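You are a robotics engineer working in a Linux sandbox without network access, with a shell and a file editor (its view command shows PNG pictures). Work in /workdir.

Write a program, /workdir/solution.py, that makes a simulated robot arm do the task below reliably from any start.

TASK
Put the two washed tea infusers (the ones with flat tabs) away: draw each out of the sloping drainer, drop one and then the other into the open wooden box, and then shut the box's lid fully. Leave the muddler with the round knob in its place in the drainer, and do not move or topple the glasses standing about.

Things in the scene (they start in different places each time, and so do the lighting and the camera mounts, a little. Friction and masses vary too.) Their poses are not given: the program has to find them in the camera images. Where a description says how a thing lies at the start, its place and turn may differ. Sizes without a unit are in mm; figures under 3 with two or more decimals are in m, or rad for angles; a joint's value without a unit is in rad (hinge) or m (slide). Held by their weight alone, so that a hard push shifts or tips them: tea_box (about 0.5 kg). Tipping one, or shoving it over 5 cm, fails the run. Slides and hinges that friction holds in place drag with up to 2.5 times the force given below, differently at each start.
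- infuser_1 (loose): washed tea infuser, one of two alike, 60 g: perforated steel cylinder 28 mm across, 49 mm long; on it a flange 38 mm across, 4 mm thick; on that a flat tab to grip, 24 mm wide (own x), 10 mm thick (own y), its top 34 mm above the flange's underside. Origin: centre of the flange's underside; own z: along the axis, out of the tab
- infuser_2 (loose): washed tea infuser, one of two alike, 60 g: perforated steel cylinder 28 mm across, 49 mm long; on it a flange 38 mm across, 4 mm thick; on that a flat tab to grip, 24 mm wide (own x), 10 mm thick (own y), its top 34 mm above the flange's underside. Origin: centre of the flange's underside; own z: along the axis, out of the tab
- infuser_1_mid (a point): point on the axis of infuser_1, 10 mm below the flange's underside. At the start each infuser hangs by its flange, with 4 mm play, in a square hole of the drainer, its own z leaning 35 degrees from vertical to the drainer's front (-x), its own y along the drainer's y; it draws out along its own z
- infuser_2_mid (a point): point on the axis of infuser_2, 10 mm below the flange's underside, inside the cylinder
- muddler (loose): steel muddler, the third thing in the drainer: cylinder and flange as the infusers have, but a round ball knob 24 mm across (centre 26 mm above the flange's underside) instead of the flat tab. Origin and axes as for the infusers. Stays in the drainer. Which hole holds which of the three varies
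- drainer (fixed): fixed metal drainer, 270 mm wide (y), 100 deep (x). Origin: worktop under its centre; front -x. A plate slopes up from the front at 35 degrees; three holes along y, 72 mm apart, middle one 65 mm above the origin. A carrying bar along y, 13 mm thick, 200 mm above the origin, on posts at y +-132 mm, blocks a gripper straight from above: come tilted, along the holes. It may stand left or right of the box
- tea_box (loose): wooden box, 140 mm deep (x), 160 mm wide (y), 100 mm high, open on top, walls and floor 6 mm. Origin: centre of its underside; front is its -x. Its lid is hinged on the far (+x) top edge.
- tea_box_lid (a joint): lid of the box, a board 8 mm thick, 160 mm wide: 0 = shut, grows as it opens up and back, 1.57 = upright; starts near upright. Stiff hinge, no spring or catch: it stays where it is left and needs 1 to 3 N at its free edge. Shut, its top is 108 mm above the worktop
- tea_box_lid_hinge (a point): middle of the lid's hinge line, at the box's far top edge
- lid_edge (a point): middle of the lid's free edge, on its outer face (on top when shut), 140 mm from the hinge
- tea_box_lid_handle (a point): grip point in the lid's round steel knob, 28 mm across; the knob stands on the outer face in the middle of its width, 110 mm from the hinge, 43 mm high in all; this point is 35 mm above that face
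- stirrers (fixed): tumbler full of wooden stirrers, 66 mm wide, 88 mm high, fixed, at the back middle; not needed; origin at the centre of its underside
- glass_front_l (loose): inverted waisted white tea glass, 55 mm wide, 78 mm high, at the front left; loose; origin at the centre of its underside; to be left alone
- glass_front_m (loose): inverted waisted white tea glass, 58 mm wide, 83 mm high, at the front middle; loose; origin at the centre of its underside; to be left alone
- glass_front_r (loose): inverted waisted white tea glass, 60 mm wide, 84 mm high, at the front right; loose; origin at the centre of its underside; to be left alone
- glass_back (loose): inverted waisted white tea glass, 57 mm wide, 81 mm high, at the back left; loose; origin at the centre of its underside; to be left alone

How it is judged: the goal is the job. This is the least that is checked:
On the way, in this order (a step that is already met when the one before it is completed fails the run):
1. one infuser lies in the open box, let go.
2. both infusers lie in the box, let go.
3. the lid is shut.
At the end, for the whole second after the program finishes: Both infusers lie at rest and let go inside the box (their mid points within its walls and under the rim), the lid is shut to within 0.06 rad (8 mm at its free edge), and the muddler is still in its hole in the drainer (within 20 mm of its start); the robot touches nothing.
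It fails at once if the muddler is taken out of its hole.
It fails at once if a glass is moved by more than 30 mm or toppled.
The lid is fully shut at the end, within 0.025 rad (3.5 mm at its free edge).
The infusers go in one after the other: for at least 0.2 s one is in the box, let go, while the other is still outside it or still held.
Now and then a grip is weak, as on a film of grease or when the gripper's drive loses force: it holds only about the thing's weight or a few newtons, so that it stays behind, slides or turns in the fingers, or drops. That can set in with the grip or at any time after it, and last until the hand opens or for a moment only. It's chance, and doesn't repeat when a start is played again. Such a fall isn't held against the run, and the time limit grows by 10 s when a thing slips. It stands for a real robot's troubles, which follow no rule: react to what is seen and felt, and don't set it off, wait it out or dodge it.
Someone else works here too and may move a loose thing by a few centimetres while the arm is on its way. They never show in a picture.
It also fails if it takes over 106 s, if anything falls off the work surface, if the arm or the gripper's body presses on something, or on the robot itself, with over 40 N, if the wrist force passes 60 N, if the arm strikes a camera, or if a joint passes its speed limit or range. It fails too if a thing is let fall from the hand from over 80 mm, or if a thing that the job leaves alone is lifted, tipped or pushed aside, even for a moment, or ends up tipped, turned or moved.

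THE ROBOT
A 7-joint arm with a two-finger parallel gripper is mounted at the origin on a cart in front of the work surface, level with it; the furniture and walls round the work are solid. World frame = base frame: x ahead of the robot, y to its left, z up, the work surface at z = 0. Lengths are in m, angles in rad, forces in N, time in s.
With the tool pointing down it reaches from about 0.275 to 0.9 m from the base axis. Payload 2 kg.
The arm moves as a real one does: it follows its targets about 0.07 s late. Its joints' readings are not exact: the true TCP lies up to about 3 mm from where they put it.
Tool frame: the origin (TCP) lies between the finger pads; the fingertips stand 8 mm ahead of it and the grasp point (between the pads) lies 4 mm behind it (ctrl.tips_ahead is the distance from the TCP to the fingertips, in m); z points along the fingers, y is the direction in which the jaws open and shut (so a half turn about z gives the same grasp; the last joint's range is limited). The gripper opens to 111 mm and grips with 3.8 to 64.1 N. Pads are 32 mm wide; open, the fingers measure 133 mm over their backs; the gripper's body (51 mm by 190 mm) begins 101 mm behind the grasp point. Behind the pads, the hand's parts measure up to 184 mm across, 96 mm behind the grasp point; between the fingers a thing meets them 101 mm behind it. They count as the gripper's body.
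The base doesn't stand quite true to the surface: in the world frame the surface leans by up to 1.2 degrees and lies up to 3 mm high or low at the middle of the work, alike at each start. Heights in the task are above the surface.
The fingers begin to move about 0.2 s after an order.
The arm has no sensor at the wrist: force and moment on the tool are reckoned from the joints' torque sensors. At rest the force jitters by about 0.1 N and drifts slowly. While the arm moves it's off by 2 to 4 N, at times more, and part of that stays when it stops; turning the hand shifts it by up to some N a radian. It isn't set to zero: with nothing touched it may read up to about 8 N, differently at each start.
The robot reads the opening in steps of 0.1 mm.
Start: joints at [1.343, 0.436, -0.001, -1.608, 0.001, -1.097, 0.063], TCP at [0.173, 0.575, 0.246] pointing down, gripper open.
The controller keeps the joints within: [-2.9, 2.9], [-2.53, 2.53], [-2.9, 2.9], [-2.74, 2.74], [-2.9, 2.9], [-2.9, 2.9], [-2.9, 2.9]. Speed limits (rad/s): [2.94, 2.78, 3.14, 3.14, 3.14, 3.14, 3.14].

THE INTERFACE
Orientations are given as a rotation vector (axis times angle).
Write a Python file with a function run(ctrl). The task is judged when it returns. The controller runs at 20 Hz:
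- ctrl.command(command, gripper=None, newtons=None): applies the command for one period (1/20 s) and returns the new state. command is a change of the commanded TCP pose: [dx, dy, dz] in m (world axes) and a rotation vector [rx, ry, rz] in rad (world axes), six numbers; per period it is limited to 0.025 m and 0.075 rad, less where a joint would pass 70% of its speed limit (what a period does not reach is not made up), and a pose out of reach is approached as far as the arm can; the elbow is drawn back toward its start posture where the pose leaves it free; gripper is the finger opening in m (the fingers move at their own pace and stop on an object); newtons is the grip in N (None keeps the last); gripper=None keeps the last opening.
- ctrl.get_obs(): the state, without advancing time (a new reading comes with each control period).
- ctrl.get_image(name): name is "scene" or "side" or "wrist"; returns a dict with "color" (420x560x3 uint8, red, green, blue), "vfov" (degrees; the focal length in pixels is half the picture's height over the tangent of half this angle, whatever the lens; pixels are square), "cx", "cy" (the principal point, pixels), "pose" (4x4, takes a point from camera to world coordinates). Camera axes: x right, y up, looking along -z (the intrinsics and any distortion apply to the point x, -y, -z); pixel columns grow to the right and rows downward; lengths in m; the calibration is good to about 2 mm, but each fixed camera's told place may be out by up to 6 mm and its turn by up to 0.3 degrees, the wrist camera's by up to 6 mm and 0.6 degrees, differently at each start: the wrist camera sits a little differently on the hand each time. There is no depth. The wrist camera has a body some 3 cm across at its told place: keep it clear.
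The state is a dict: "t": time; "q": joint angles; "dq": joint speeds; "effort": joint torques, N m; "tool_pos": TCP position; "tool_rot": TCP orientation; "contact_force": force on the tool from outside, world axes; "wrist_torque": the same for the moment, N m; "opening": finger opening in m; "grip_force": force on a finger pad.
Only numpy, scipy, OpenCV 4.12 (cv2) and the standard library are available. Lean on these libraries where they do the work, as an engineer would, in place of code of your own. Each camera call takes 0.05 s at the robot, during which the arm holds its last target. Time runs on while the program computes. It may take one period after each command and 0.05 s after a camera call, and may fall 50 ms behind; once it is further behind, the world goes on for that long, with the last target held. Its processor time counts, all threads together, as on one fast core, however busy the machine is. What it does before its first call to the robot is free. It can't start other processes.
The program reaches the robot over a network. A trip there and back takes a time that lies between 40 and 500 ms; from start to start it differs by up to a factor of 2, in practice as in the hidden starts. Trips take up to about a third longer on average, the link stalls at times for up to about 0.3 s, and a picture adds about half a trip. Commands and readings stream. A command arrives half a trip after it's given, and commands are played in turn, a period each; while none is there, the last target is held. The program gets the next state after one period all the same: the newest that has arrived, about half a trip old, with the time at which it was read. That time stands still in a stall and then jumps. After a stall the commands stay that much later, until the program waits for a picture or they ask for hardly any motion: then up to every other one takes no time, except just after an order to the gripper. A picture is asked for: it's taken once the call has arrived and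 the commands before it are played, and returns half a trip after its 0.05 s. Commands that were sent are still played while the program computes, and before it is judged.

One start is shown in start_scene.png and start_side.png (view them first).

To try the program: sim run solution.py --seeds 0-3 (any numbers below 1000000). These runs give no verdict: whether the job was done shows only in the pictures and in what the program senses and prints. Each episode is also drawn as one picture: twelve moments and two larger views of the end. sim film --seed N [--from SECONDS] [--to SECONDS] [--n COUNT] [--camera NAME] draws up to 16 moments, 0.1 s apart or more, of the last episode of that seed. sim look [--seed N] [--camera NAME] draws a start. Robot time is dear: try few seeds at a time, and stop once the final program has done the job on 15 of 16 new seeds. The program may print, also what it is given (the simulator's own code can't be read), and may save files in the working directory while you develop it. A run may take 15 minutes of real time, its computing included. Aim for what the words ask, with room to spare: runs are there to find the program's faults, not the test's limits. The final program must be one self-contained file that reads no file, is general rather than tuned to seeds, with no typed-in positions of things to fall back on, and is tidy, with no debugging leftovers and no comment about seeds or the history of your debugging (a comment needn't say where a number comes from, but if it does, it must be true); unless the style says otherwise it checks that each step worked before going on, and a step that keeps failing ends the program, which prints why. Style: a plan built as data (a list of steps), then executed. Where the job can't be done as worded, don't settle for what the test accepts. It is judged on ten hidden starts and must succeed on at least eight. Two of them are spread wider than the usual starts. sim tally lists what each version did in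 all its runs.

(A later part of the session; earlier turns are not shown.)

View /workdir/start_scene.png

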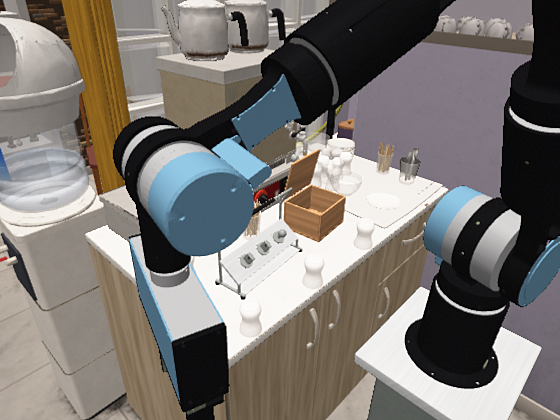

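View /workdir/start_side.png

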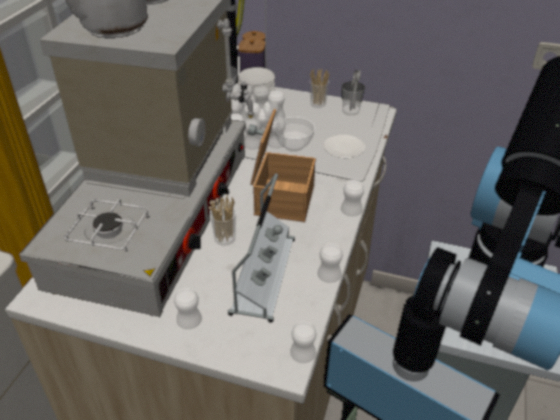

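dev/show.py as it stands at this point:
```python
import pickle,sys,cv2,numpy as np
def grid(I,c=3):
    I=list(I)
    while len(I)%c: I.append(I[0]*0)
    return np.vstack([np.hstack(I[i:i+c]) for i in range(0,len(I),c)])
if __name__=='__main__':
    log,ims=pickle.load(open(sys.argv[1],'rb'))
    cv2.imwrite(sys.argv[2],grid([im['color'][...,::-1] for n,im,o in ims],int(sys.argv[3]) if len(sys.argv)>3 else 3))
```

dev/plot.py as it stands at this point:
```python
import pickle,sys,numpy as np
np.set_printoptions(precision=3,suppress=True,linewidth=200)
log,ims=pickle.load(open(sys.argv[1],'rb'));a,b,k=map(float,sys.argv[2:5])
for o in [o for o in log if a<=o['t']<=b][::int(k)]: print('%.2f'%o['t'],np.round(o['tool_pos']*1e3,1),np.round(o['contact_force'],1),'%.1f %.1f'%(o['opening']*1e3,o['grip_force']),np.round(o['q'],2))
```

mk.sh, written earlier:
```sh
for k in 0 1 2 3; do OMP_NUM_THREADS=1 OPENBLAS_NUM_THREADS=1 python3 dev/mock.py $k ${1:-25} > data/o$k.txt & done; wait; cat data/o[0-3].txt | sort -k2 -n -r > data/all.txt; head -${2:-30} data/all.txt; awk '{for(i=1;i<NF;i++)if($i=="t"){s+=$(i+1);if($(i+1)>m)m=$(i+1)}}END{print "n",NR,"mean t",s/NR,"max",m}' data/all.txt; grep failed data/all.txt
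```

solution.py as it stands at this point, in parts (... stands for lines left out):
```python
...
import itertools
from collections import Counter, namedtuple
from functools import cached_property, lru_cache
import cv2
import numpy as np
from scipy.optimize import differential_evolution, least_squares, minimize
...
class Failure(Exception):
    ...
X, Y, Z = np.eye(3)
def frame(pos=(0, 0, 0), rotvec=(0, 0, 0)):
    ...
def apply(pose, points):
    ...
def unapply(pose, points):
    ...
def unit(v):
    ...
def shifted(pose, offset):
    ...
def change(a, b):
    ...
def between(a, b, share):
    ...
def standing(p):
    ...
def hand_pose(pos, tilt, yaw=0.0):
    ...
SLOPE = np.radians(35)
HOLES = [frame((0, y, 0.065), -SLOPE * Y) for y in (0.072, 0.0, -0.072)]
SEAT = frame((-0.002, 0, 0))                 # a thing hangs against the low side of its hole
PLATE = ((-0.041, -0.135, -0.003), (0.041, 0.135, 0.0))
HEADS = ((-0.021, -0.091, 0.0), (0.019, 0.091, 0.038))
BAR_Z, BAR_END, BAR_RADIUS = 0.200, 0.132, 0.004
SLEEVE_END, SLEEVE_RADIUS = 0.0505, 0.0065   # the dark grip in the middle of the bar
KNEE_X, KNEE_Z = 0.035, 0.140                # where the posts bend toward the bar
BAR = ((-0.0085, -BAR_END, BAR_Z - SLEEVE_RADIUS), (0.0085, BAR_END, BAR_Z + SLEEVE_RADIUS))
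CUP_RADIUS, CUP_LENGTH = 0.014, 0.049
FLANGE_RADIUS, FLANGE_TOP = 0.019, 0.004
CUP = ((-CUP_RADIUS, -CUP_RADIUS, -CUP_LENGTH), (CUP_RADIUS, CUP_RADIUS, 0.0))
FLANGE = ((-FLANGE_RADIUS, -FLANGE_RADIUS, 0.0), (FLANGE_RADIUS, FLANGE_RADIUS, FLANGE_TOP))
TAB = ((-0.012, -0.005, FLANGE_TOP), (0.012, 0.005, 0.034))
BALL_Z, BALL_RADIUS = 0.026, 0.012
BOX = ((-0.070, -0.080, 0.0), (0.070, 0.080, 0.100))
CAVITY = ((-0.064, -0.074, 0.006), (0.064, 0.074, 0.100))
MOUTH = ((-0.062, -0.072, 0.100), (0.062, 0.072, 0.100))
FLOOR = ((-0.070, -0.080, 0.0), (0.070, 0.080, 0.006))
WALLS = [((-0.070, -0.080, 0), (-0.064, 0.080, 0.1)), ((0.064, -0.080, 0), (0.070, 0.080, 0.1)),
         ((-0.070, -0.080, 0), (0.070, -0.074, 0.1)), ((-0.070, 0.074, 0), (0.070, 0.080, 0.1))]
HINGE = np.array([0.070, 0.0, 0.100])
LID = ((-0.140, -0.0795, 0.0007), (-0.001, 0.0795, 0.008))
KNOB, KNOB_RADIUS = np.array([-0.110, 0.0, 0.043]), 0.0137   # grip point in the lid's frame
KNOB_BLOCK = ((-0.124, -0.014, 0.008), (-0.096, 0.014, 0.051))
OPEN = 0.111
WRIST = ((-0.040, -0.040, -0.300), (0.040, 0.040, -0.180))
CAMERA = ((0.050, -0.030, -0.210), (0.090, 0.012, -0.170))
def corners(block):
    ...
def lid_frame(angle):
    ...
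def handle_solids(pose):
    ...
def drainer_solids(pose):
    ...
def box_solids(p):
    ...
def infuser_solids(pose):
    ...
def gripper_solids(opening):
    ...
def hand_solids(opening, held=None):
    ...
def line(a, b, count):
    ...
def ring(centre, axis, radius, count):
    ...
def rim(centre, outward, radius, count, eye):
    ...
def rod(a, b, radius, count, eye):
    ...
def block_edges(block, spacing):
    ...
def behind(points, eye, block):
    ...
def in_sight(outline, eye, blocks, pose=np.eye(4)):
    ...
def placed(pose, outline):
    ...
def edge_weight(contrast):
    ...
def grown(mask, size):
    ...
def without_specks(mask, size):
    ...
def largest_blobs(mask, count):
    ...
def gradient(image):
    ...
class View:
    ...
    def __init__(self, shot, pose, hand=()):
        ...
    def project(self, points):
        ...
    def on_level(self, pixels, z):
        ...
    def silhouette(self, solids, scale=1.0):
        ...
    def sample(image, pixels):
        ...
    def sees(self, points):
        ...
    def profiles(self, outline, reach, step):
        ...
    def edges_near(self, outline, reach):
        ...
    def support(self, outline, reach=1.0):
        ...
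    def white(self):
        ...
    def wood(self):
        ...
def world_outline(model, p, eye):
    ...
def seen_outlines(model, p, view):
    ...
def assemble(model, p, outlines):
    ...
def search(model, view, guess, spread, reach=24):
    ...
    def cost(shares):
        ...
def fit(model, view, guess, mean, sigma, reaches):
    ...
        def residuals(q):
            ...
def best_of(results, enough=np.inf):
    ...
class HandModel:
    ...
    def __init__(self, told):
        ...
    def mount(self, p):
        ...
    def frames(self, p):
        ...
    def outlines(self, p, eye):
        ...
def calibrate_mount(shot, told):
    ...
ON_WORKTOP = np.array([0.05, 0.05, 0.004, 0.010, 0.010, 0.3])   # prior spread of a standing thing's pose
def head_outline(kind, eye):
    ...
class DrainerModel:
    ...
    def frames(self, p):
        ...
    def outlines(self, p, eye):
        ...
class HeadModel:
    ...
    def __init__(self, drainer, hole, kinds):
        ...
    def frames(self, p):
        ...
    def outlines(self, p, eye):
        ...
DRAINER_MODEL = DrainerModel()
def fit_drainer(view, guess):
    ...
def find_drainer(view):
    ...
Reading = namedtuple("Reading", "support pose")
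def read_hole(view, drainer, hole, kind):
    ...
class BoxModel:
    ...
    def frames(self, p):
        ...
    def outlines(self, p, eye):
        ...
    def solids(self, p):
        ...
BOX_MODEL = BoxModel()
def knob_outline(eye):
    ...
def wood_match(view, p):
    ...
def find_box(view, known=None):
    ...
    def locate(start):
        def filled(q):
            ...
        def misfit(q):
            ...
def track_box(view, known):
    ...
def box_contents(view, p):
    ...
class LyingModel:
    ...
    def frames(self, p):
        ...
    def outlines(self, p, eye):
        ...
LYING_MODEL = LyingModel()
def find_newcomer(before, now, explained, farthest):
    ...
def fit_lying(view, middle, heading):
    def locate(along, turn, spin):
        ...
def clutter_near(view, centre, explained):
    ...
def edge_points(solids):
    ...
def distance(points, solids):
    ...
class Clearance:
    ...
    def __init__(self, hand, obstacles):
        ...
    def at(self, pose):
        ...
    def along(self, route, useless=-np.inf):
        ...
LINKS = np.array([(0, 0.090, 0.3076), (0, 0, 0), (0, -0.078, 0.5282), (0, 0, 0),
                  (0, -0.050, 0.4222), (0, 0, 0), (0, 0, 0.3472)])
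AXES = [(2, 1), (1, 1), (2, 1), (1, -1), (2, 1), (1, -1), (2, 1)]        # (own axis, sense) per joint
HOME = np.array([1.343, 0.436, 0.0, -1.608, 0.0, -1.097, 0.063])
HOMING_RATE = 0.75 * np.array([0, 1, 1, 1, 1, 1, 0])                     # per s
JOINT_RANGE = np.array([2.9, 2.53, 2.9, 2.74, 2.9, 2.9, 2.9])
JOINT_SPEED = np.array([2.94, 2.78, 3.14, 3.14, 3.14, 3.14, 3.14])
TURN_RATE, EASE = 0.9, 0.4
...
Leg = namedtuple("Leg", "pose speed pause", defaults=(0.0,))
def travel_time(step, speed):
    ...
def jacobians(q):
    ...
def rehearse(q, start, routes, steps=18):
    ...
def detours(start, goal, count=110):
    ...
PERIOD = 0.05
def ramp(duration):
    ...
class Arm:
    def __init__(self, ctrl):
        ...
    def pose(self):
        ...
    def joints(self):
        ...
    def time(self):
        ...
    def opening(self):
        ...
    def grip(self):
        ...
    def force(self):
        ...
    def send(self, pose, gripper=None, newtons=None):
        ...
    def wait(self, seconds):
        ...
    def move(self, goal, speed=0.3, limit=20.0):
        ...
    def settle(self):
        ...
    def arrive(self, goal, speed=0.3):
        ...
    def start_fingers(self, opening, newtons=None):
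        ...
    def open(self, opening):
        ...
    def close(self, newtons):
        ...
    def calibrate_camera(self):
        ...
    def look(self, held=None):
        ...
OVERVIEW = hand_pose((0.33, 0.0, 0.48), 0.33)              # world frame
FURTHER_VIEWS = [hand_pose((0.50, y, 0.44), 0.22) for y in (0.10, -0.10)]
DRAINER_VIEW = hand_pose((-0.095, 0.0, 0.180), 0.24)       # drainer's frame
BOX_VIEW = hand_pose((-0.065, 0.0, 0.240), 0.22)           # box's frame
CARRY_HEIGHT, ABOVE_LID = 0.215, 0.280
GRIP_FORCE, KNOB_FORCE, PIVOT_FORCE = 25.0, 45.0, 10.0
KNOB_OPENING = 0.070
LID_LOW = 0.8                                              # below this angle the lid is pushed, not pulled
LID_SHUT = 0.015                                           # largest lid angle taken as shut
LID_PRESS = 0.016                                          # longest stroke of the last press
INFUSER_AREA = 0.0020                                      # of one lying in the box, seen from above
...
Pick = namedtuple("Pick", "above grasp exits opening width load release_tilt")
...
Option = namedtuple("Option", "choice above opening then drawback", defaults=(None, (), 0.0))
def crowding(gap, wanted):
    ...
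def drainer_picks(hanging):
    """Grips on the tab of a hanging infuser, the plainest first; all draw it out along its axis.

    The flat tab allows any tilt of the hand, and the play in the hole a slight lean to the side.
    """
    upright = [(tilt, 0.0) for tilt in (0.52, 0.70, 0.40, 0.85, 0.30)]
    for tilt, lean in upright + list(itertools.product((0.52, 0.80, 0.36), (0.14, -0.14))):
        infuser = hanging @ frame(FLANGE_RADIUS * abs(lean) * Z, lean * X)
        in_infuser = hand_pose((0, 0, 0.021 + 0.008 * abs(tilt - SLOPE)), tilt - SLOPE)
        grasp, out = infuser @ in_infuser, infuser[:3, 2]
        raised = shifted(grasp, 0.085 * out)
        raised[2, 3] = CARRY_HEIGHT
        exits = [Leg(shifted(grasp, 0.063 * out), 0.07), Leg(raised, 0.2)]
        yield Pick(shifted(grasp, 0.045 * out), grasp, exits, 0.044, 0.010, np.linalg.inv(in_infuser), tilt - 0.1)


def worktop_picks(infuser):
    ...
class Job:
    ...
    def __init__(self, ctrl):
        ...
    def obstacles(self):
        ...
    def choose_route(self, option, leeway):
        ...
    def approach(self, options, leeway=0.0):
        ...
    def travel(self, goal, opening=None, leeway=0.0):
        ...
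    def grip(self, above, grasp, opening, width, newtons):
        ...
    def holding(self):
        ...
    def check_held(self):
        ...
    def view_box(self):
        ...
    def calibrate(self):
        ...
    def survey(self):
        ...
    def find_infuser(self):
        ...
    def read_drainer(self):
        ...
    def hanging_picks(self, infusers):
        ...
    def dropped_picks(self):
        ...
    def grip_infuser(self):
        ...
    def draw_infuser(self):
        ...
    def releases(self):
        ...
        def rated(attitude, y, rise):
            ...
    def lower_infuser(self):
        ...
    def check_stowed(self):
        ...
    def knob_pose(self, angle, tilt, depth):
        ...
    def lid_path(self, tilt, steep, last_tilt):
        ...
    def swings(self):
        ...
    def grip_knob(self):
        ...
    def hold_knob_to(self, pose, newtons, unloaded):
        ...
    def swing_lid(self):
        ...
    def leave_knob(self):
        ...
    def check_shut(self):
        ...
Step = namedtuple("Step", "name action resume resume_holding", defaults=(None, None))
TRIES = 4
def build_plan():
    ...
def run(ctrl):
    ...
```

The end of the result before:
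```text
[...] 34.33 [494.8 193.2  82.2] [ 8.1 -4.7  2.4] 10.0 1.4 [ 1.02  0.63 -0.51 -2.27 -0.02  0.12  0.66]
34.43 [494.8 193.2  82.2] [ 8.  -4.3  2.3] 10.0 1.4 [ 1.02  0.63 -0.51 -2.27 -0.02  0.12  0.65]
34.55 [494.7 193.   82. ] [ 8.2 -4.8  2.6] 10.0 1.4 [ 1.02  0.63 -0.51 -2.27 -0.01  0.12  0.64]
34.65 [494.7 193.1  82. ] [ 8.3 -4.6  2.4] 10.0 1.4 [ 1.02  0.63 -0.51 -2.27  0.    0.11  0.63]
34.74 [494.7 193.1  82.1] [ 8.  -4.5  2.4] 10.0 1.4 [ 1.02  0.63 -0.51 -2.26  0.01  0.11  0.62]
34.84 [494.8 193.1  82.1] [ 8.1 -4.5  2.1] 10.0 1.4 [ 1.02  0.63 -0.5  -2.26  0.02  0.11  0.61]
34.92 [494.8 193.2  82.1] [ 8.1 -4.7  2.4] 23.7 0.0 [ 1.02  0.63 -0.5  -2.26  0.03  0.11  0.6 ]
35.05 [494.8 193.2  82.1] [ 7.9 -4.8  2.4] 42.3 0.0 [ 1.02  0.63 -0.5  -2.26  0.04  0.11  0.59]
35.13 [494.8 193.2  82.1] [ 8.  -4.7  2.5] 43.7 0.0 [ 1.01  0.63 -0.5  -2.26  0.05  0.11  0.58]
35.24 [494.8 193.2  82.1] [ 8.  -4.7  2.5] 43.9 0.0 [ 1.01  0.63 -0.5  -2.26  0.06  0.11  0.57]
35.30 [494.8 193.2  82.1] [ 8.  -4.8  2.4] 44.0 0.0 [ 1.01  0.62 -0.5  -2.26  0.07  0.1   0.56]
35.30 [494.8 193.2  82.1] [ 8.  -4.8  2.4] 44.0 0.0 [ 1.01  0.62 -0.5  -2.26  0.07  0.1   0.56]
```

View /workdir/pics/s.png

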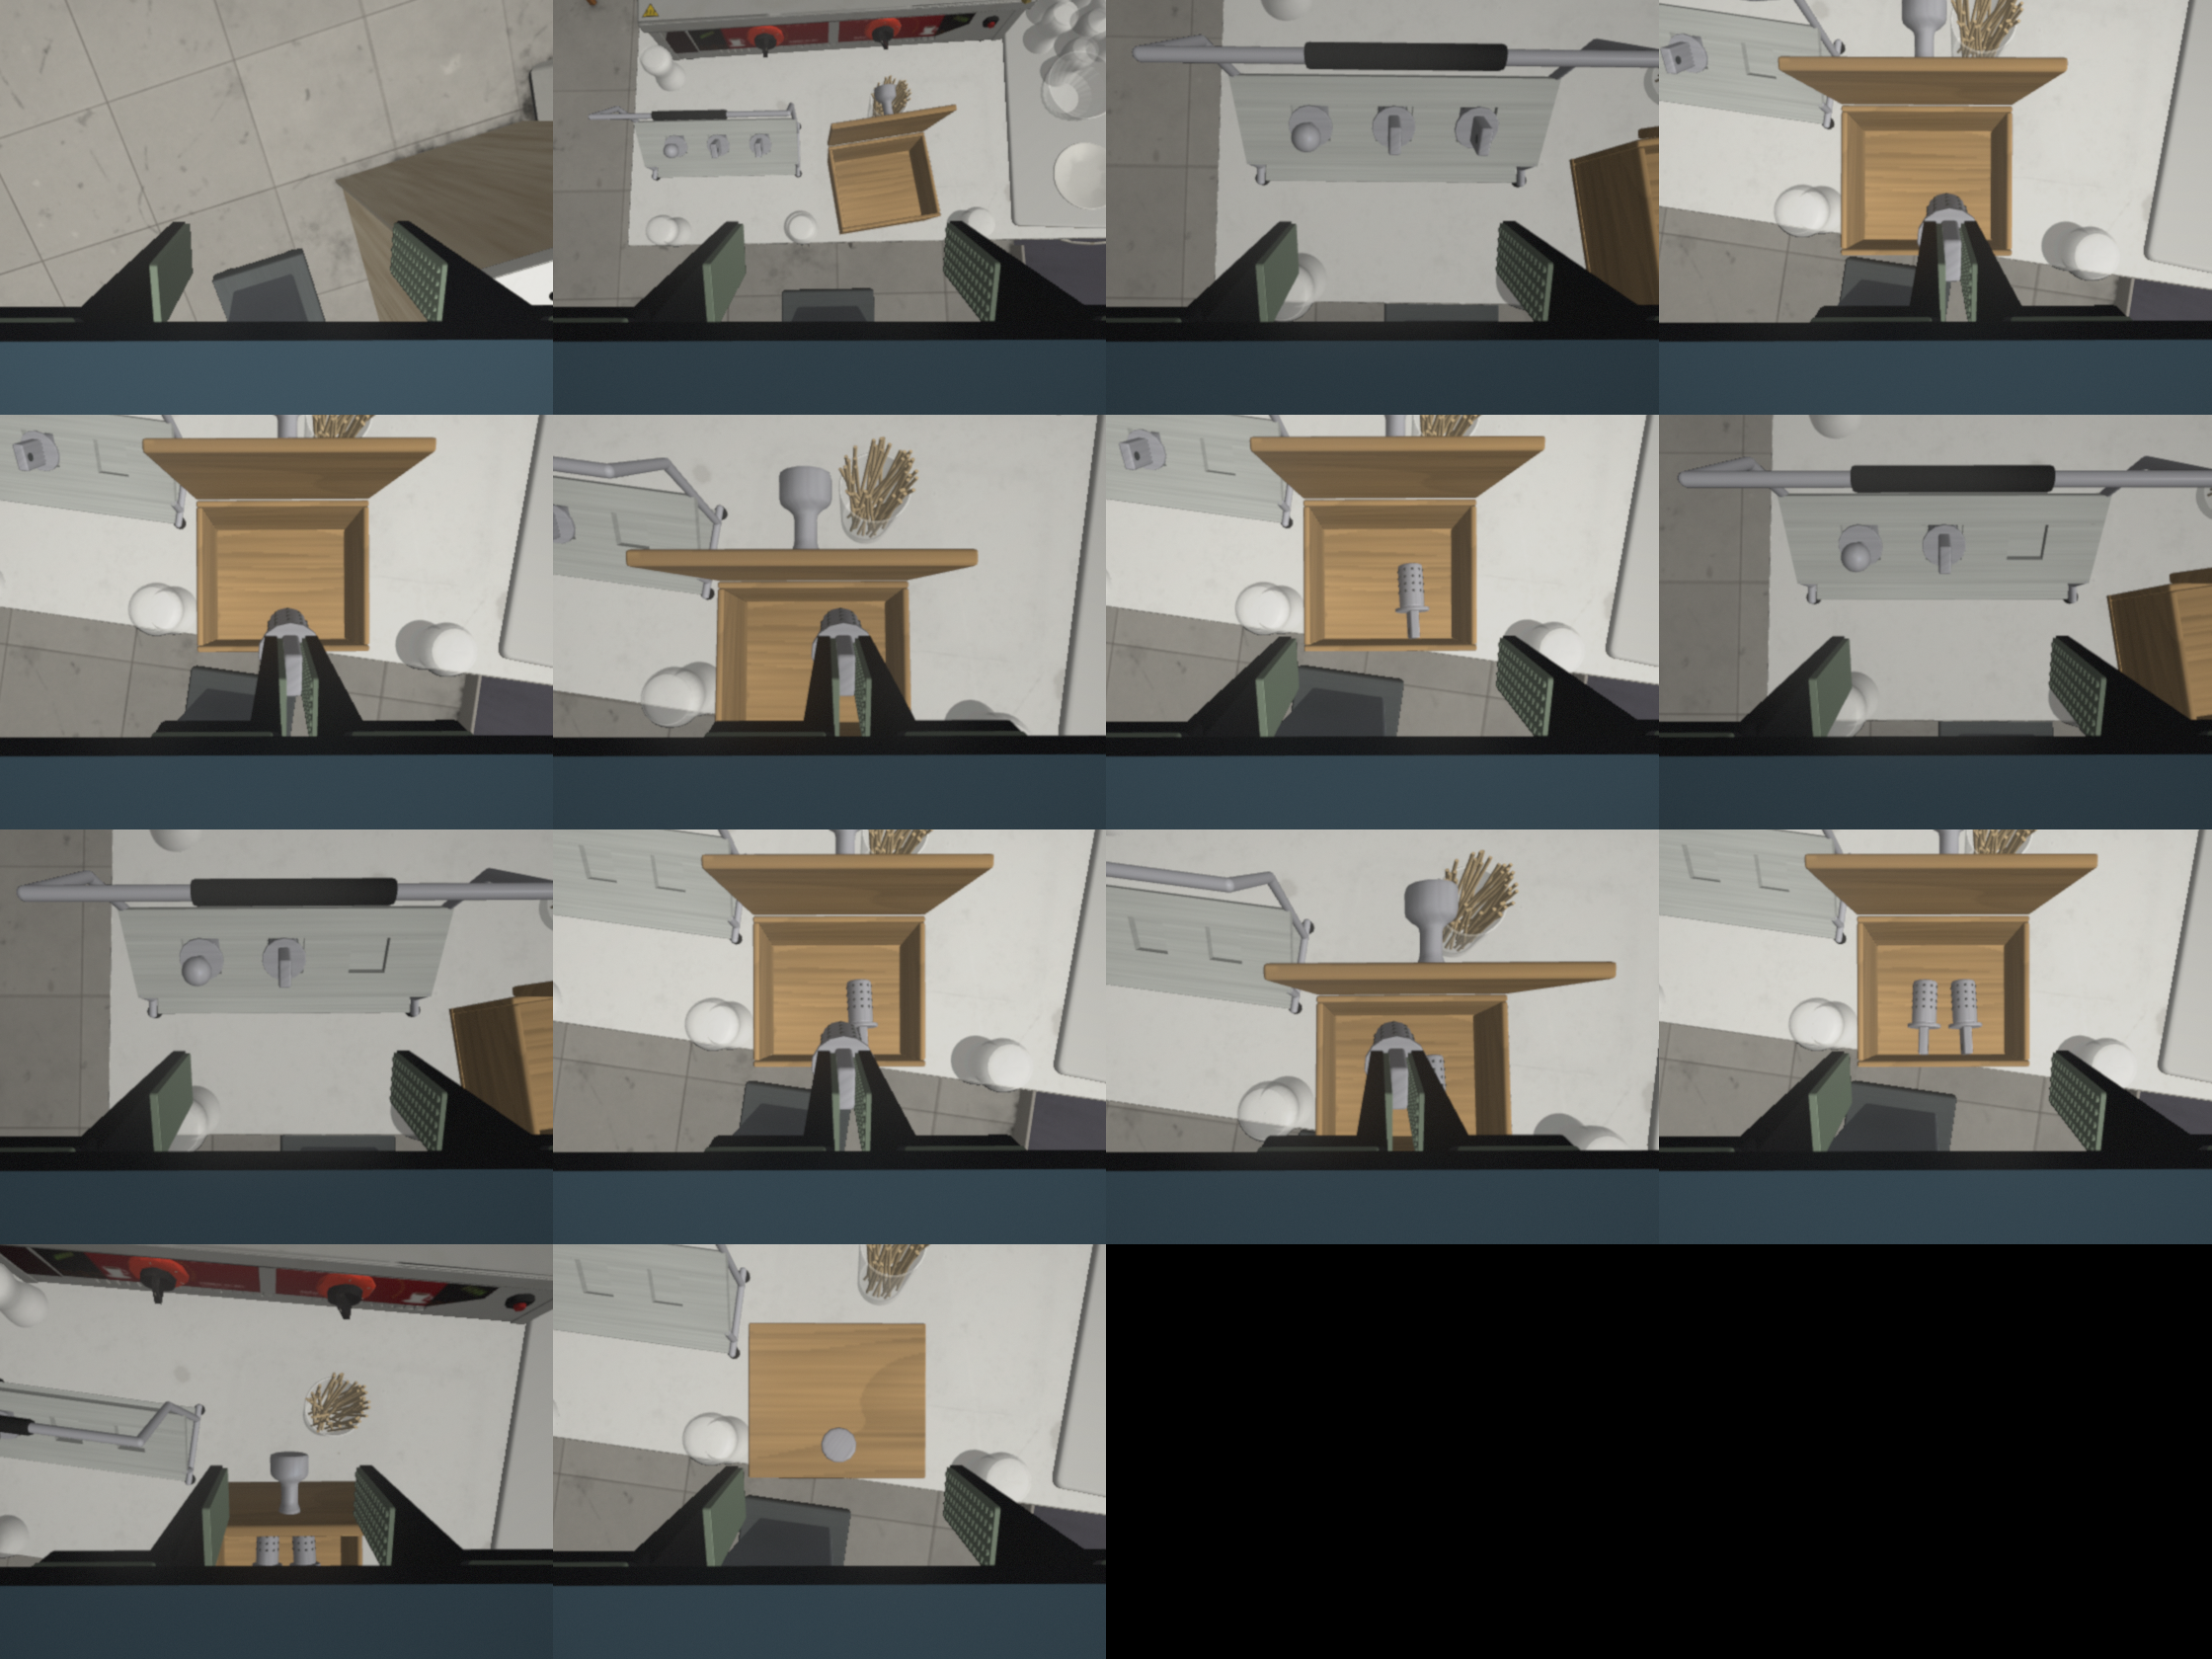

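```bash
cd /workdir && (cat solution.py; echo "DROP=48"; cat dev/wrap.py) > dev/try48.py; sim run dev/try48.py --seeds 51
```

```text
seed 51: ran (50.0 s, 3.09 s of it while the program computed)
  peaks (forces smoothed over 0.04 s; joint_speed as a share of its limit): {'wrist_N': 2.18, 'joint_speed': 0.59}
  printed:
      0.0 s  calibrate the wrist camera
      0.1 s  survey the worktop
             drainer at [0.535 0.193], box at [ 0.498 -0.203]
      4.3 s  find the first infuser
      9.0 s  grip the first infuser
     11.2 s  draw out the first infuser
     13.2 s  carry the first infuser
             failed: the infuser slipped from the fingers
     15.6 s  see the first infuser in the box
             steel covers 0 cm2 of the box's floor, box at [ 0.498 -0.204]
             failed: the infuser is not in the box
     17.7 s  find the first infuser
     22.6 s  grip the first infuser
     24.8 s  draw out the first infuser
     26.8 s  carry the first infuser
     30.6 s  lower the first infuser
     36.3 s  see the first infuser in the box
             steel covers 17 cm2 of the box's floor, box at [ 0.498 -0.204]
     38.8 s  find the second infuser
             failed: an infuser is missing and does not show on the worktop
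     44.6 s  find the second infuser
             failed: an infuser is missing and does not show on the worktop
     45.8 s  find the second infuser
             failed: an infuser is missing and does not show on the worktop
     47.1 s  find the second infuser
             failed: an infuser is missing and does not show on the worktop
    Stopped: could not find the second infuser in 4 tries: an infuser is missing and does not show on the worktop
    saved 15
seed 51 drawn, picture: /workdir/pics/film_19_51.png
1 run
```

```bash
cd /workdir && python3 dev/show.py data/r15.pkl pics/s.png 4; sim film --seed 51 --from 13.2 --to 16.5 --n 16 --camera side
```

View /workdir/pics/film_19_51.png

```text
picture: /workdir/pics/part_3_51.png
```

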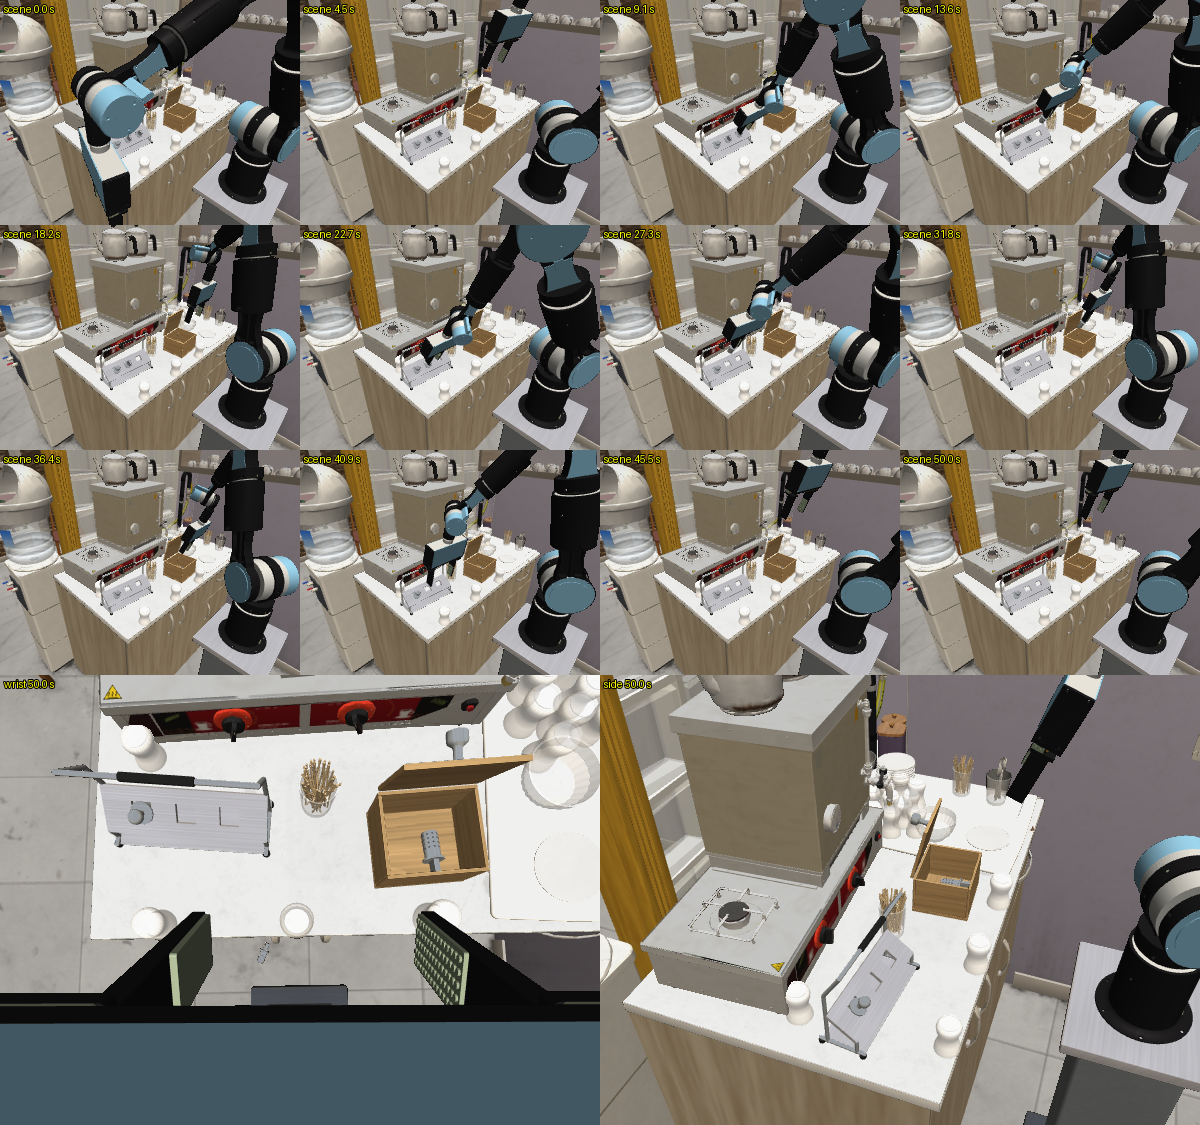

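View /workdir/pics/part_3_51.png

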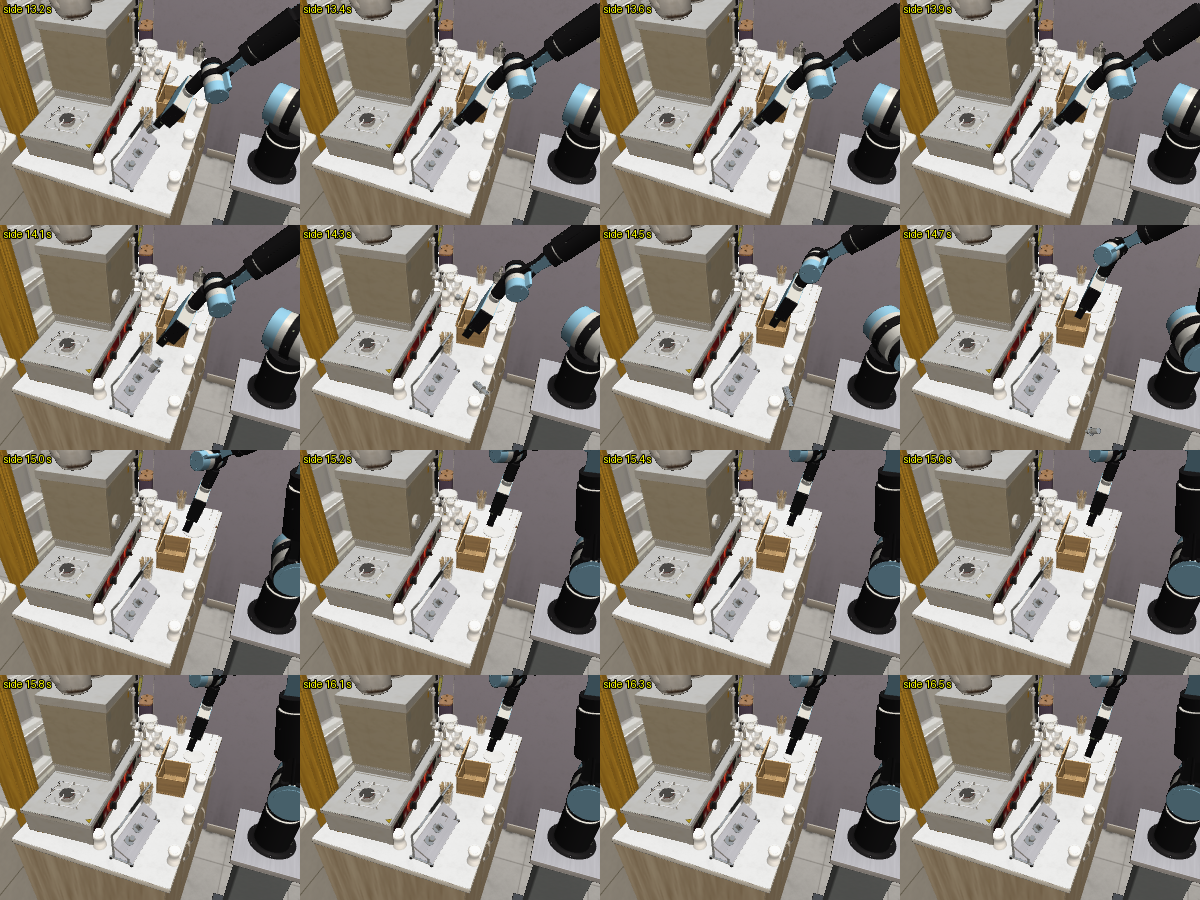

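```bash
cd /workdir && python3 - <<'E'
s=open('solution.py').read()
s=s.replace('''        raised = shifted(grasp, 0.085 * out)
''','''        raised = shifted(grasp, 0.125 * out)          # past the plate, off which a dropped infuser would bounce
''')
open('solution.py','w').write(s)
E
cat dev/mk.sh; bash dev/mk.sh 25 12 2>&1 | tail -40
```

```text
for k in 0 1 2 3; do OMP_NUM_THREADS=1 OPENBLAS_NUM_THREADS=1 python3 dev/mock.py $k ${1:-25} > data/o$k.txt & done; wait; cat data/o[0-3].txt | sort -k2 -n -r > data/all.txt; head -${2:-30} data/all.txt; awk '{for(i=1;i<NF;i++)if($i=="t"){s+=$(i+1);if($(i+1)>m)m=$(i+1)}}END{print "n",NR,"mean t",s/NR,"max",m}' data/all.txt; grep failed data/all.txt
q 1.28 1.82 sv 0.037 draw_infuser ey -0.19 0.28 ez 0.74 clip 4 3 0 [ 0.52 -0.08 -0.18] [ 0.43  0.16 -0.19  1.45] gap 13 t 44 cpu 4.6 reach 0.236 draw_infuser 7 z [67, 66] 
q 1.21 0.56 sv 0.060 swing_lid ey -0.18 0.25 ez 0.76 clip 0 0 0 [ 0.48  0.13 -0.05] [ 0.43 -0.11 -0.12  1.5 ] gap 30 t 41 cpu 4.9 reach 0.293 grip_knob 15 z [66, 67] 
q 1.18 1.33 sv 0.064 swing_lid ey -0.18 0.29 ez 0.74 clip 1 0 1 [ 0.49  0.12 -0.11] [ 0.47 -0.16  0.04  1.36] gap 49 t 41 cpu 3.5 reach 0.298 lower_infuser 15 z [66, 66] 
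q 1.16 1.13 sv 0.067 lower_infuser ey -0.18 0.19 ez 0.78 clip 1 0 0 [0.48 0.11 0.01] [ 0.48 -0.13  0.12  1.64] gap 15 t 44 cpu 5.9 reach 0.302 grip_knob 10 z [66, 66] 
q 1.16 0.74 sv 0.084 find_infuser ey -0.18 0.23 ez 0.76 clip 3 3 0 [ 0.48  0.11 -0.05] [ 0.5  -0.16  0.11  1.54] gap 50 t 43 cpu 5.6 reach 0.310 draw_infuser 13 z [66, 66] 
q 1.14 0.59 sv 0.088 check_shut ey -0.18 0.29 ez 0.75 clip 0 0 0 [ 0.55 -0.14 -0.11] [ 0.43  0.11 -0.12  1.55] gap 31 t 44 cpu 3.8 reach 0.278 grip_infuser 7 z [66, 66] 
q 1.13 1.24 sv 0.085 swing_lid ey -0.18 0.22 ez 0.77 clip 0 0 0 [ 0.49  0.1  -0.07] [ 0.49 -0.18  0.18  1.43] gap 44 t 41 cpu 4.3 reach 0.315 draw_infuser 13 z [66, 66] 
q 1.13 0.77 sv 0.069 grip_infuser ey -0.19 0.18 ez 0.78 clip 0 0 0 [ 0.47 -0.12  0.02] [0.44 0.12 0.07 1.44] gap 22 t 42 cpu 3.3 reach 0.264 grip_knob 16 z [66, 66] 
q 1.12 1.12 sv 0.061 lower_infuser ey -0.18 0.32 ez 0.72 clip 1 0 0 [ 0.51  0.16 -0.23] [ 0.41 -0.12  0.16  1.57] gap 58 t 46 cpu 4.4 reach 0.330 grip_knob 12 z [67, 66] 
q 1.12 0.65 sv 0.070 draw_infuser ey -0.19 0.36 ez 0.68 clip 0 0 0 [ 0.48 -0.1  -0.06] [ 0.41  0.24 -0.06  1.62] gap 100 t 46 cpu 3.2 reach 0.340 grip_knob 10 z [66, 66] 
q 1.11 1.16 sv 0.093 check_shut ey -0.19 0.32 ez 0.73 clip 2 2 0 [ 0.48 -0.14  0.25] [0.42 0.17 0.03 1.64] gap 81 t 45 cpu 4.6 reach 0.283 grip_knob 10 z [66, 67] 
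q 1.11 0.71 sv 0.096 draw_infuser ey -0.18 0.30 ez 0.74 clip 2 0 0 [ 0.5   0.17 -0.16] [ 0.53 -0.07  0.12  1.5 ] gap 20 t 41 cpu 4.0 reach 0.330 lower_infuser 9 z [66, 66] 
n 100 mean t 42.47 max 48
```

```bash
cd /workdir && awk '{for(i=1;i<NF;i++){if($i=="sv")print "sv",$(i+1),$(i+2)}}' data/all.txt | sort -k2 -n | head -5; grep -o '[a-z_]* [0-9-]* z' data/all.txt | sort -k2 -n | head -5; (cat solution.py; echo "DROP=50"; cat dev/wrap.py) > dev/try50.py; sim run dev/try50.py --seeds 51
```

```text
sv 0.030 swing_lid
sv 0.031 swing_lid
sv 0.036 draw_infuser
sv 0.037 draw_infuser
sv 0.056 lower_infuser
grip_infuser 6 z
draw_infuser 7 z
grip_infuser 7 z
lower_infuser 9 z
grip_knob 10 z
seed 51: ran (50.56 s, 3.27 s of it while the program computed)
  peaks (forces smoothed over 0.04 s; joint_speed as a share of its limit): {'wrist_N': 2.51, 'joint_speed': 0.55}
  printed:
      0.0 s  calibrate the wrist camera
      0.1 s  survey the worktop
             drainer at [0.535 0.193], box at [ 0.498 -0.203]
      4.0 s  find the first infuser
      9.9 s  grip the first infuser
     12.0 s  draw out the first infuser
     14.0 s  carry the first infuser
             failed: the infuser slipped from the fingers
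     17.1 s  see the first infuser in the box
             steel covers 0 cm2 of the box's floor, box at [ 0.498 -0.204]
             failed: the infuser is not in the box
     18.4 s  find the first infuser
     23.2 s  grip the first infuser
     25.5 s  draw out the first infuser
     27.6 s  carry the first infuser
     31.5 s  lower the first infuser
     37.4 s  see the first infuser in the box
             steel covers 18 cm2 of the box's floor, box at [ 0.498 -0.204]
     39.4 s  find the second infuser
             failed: an infuser is missing and does not show on the worktop
     45.1 s  find the second infuser
             failed: an infuser is missing and does not show on the worktop
     46.3 s  find the second infuser
             failed: an infuser is missing and does not show on the worktop
     47.7 s  find the second infuser
             failed: an infuser is missing and does not show on the worktop
    Stopped: could not find the second infuser in 4 tries: an infuser is missing and does not show on the worktop
    saved 16
seed 51 drawn, picture: /workdir/pics/film_20_51.png
1 run
```

```bash
cd /workdir && sim film --seed 51 --from 14.5 --to 17.5 --n 16 --camera side
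```

View /workdir/pics/film_20_51.png

```text
picture: /workdir/pics/part_4_51.png
```

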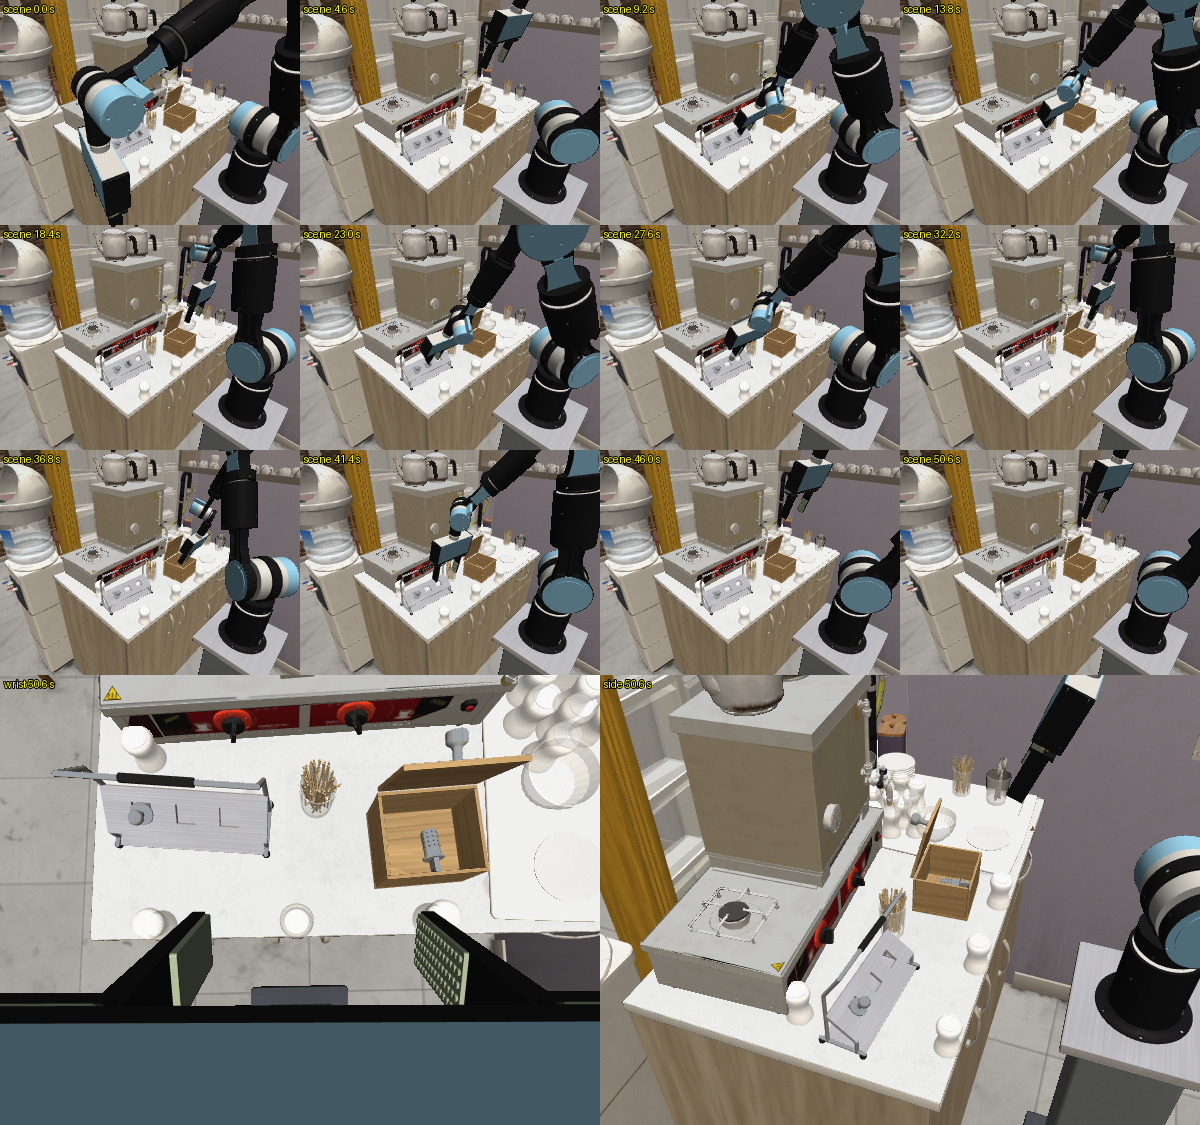

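View /workdir/pics/part_4_51.png

```bash
cd /workdir && python3 dev/plot.py data/r16.pkl 13.5 16.5 2
```

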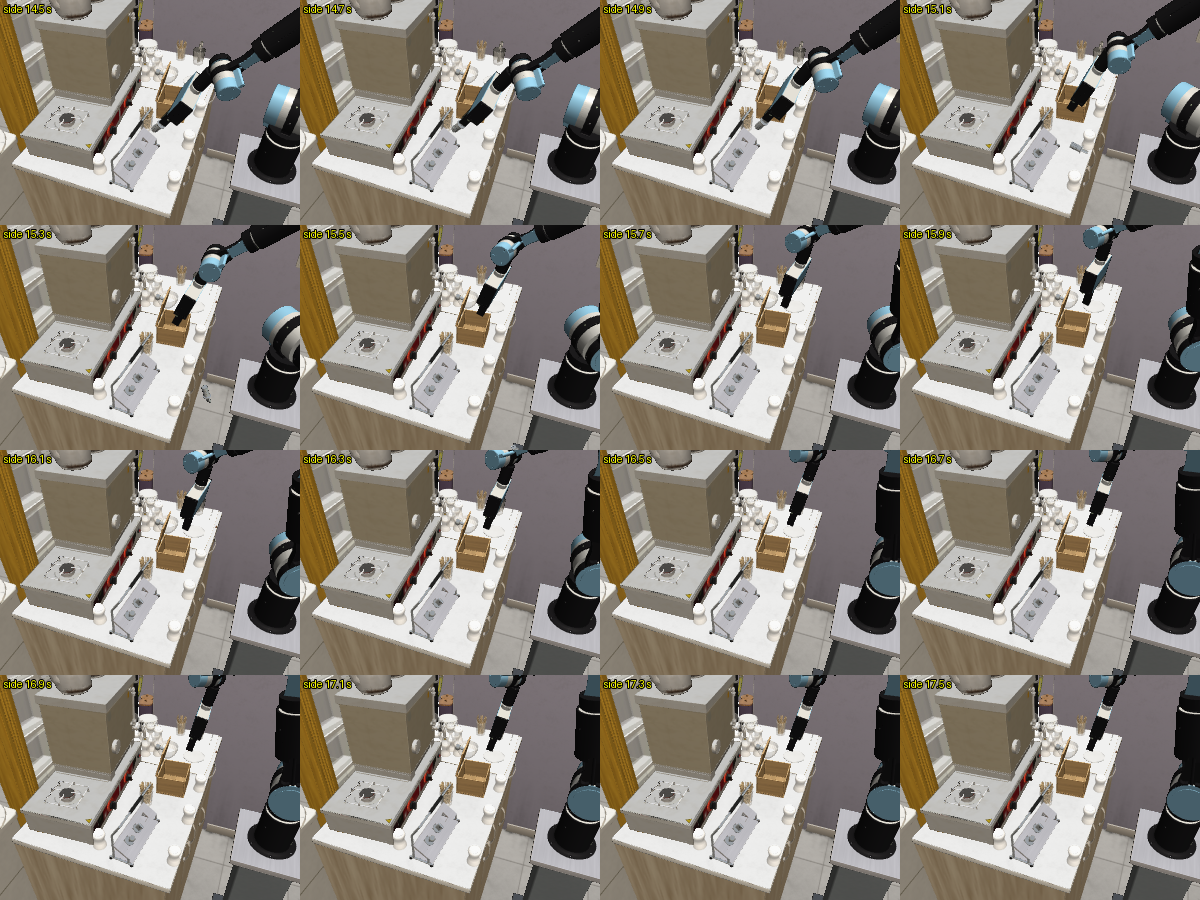

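```text
13.56 [485.  123.3 132.8] [ 0.6 -0.2 -0.1] 9.9 25.0 [ 1.    0.49 -0.6  -2.27  0.15 -0.02  0.39]
13.67 [482.  120.5 136.6] [ 0.3 -0.5 -0.5] 9.9 25.0 [ 1.01  0.49 -0.62 -2.27  0.15 -0.04  0.39]
13.77 [476.7 119.3 149.3] [ 0.6 -2.  -0.1] 9.9 25.0 [ 1.06  0.47 -0.67 -2.27  0.15 -0.07  0.4 ]
13.86 [470.3 120.  166.3] [ 0.2 -0.8  0.6] 9.9 25.0 [ 1.14  0.44 -0.73 -2.26  0.14 -0.12  0.41]
13.95 [463.4 121.7 184.1] [ 0.7 -1.3  1. ] 9.9 25.0 [ 1.22  0.42 -0.8  -2.25  0.13 -0.17  0.43]
14.06 [455.9 123.8 202.3] [ 0.2 -1.2  0.9] 9.9 25.0 [ 1.31  0.4  -0.88 -2.24  0.11 -0.22  0.46]
14.17 [451.4 126.1 213. ] [-0.2 -1.9  2.1] 9.9 25.0 [ 1.37  0.39 -0.92 -2.23  0.1  -0.24  0.48]
14.26 [450.2 127.2 214.9] [ 0.  -1.6  1.4] 9.9 25.0 [ 1.38  0.38 -0.93 -2.23  0.09 -0.25  0.49]
14.41 [451.4 124.6 214.4] [-0.  -1.5  1.4] 9.9 25.0 [ 1.37  0.38 -0.92 -2.23  0.08 -0.25  0.5 ]
14.54 [451.7 123.1 214. ] [ 0.1 -2.1  1.5] 9.9 25.0 [ 1.37  0.38 -0.92 -2.23  0.07 -0.25  0.51]
14.65 [451.3 123.3 213.8] [ 0.  -1.5  1.8] 9.9 25.0 [ 1.37  0.38 -0.92 -2.23  0.07 -0.25  0.51]
14.75 [451.3 121.7 214.3] [-0.1 -0.2  1.5] 9.9 25.0 [ 1.36  0.37 -0.92 -2.23  0.06 -0.25  0.51]
14.85 [449.4 109.6 214.9] [0.  1.  0.8] 9.9 25.0 [ 1.32  0.35 -0.9  -2.23  0.04 -0.28  0.48]
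14.93 [448.   90.1 217. ] [ 0.6 -0.7  1. ] 14.3 0.0 [ 1.25  0.31 -0.88 -2.23  0.03 -0.31  0.44]
15.03 [447.6  63.5 221.3] [ 1.1 -0.4  2.5] 15.7 0.0 [ 1.14  0.26 -0.83 -2.22  0.02 -0.36  0.38]
15.15 [447.2  25.4 227.7] [ 0.7 -1.1  1.3] 16.0 0.0 [ 0.97  0.21 -0.76 -2.2   0.03 -0.43  0.26]
15.25 [446.8  -3.8 231.8] [-0.  -1.1  2. ] 12.7 0.0 [ 0.83  0.18 -0.71 -2.17  0.05 -0.48  0.16]
15.32 [445.7 -24.9 234.1] [ 0.1 -1.5  2.2] 2.8 0.0 [ 0.74  0.18 -0.68 -2.15  0.08 -0.53  0.08]
15.43 [444.7 -56.6 238.2] [ 0.6 -0.8  2.5] 0.5 0.0 [ 0.61  0.18 -0.65 -2.11  0.11 -0.59 -0.04]
15.53 [443.7 -86.4 242.1] [ 0.4 -1.5  1.7] 0.5 0.0 [ 0.5   0.19 -0.62 -2.07  0.14 -0.65 -0.13]
15.65 [ 442.5 -120.2  246.1] [-1.  -2.   0.9] 0.5 0.0 [ 0.38  0.22 -0.6  -2.02  0.16 -0.72 -0.23]
15.75 [ 441.6 -141.8  247.9] [ 1.2 -2.2  1.2] 0.5 0.0 [ 0.31  0.23 -0.59 -1.99  0.17 -0.75 -0.28]
15.84 [ 441.  -153.1  248.8] [ 1.1 -2.8  1.6] 0.5 0.0 [ 0.27  0.24 -0.57 -1.98  0.17 -0.78 -0.3 ]
15.90 [ 441.1 -155.6  248.9] [ 1.  -2.7  1.6] 0.5 0.0 [ 0.25  0.24 -0.57 -1.97  0.17 -0.78 -0.3 ]
16.02 [ 442.  -152.9  248.8] [ 1.1 -1.4  1.6] 0.5 0.0 [ 0.24  0.24 -0.55 -1.97  0.17 -0.78 -0.31]
16.14 [ 442.  -154.8  248.7] [ 1.1 -1.9  2.2] 0.5 0.0 [ 0.22  0.23 -0.53 -1.98  0.17 -0.78 -0.33]
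16.25 [ 441.2 -160.1  247. ] [ 1.6 -0.1  2. ] 0.5 0.0 [ 0.18  0.23 -0.52 -1.98  0.19 -0.78 -0.41]
16.35 [ 440.5 -176.7  244.1] [ 1.1 -1.6  1.9] 0.5 0.0 [ 0.07  0.24 -0.48 -1.97  0.24 -0.78 -0.56]
16.45 [ 437.  -200.3  241. ] [-0.3 -2.1  0.7] 0.5 0.0 [-0.04  0.25 -0.44 -1.96  0.28 -0.79 -0.69]
```

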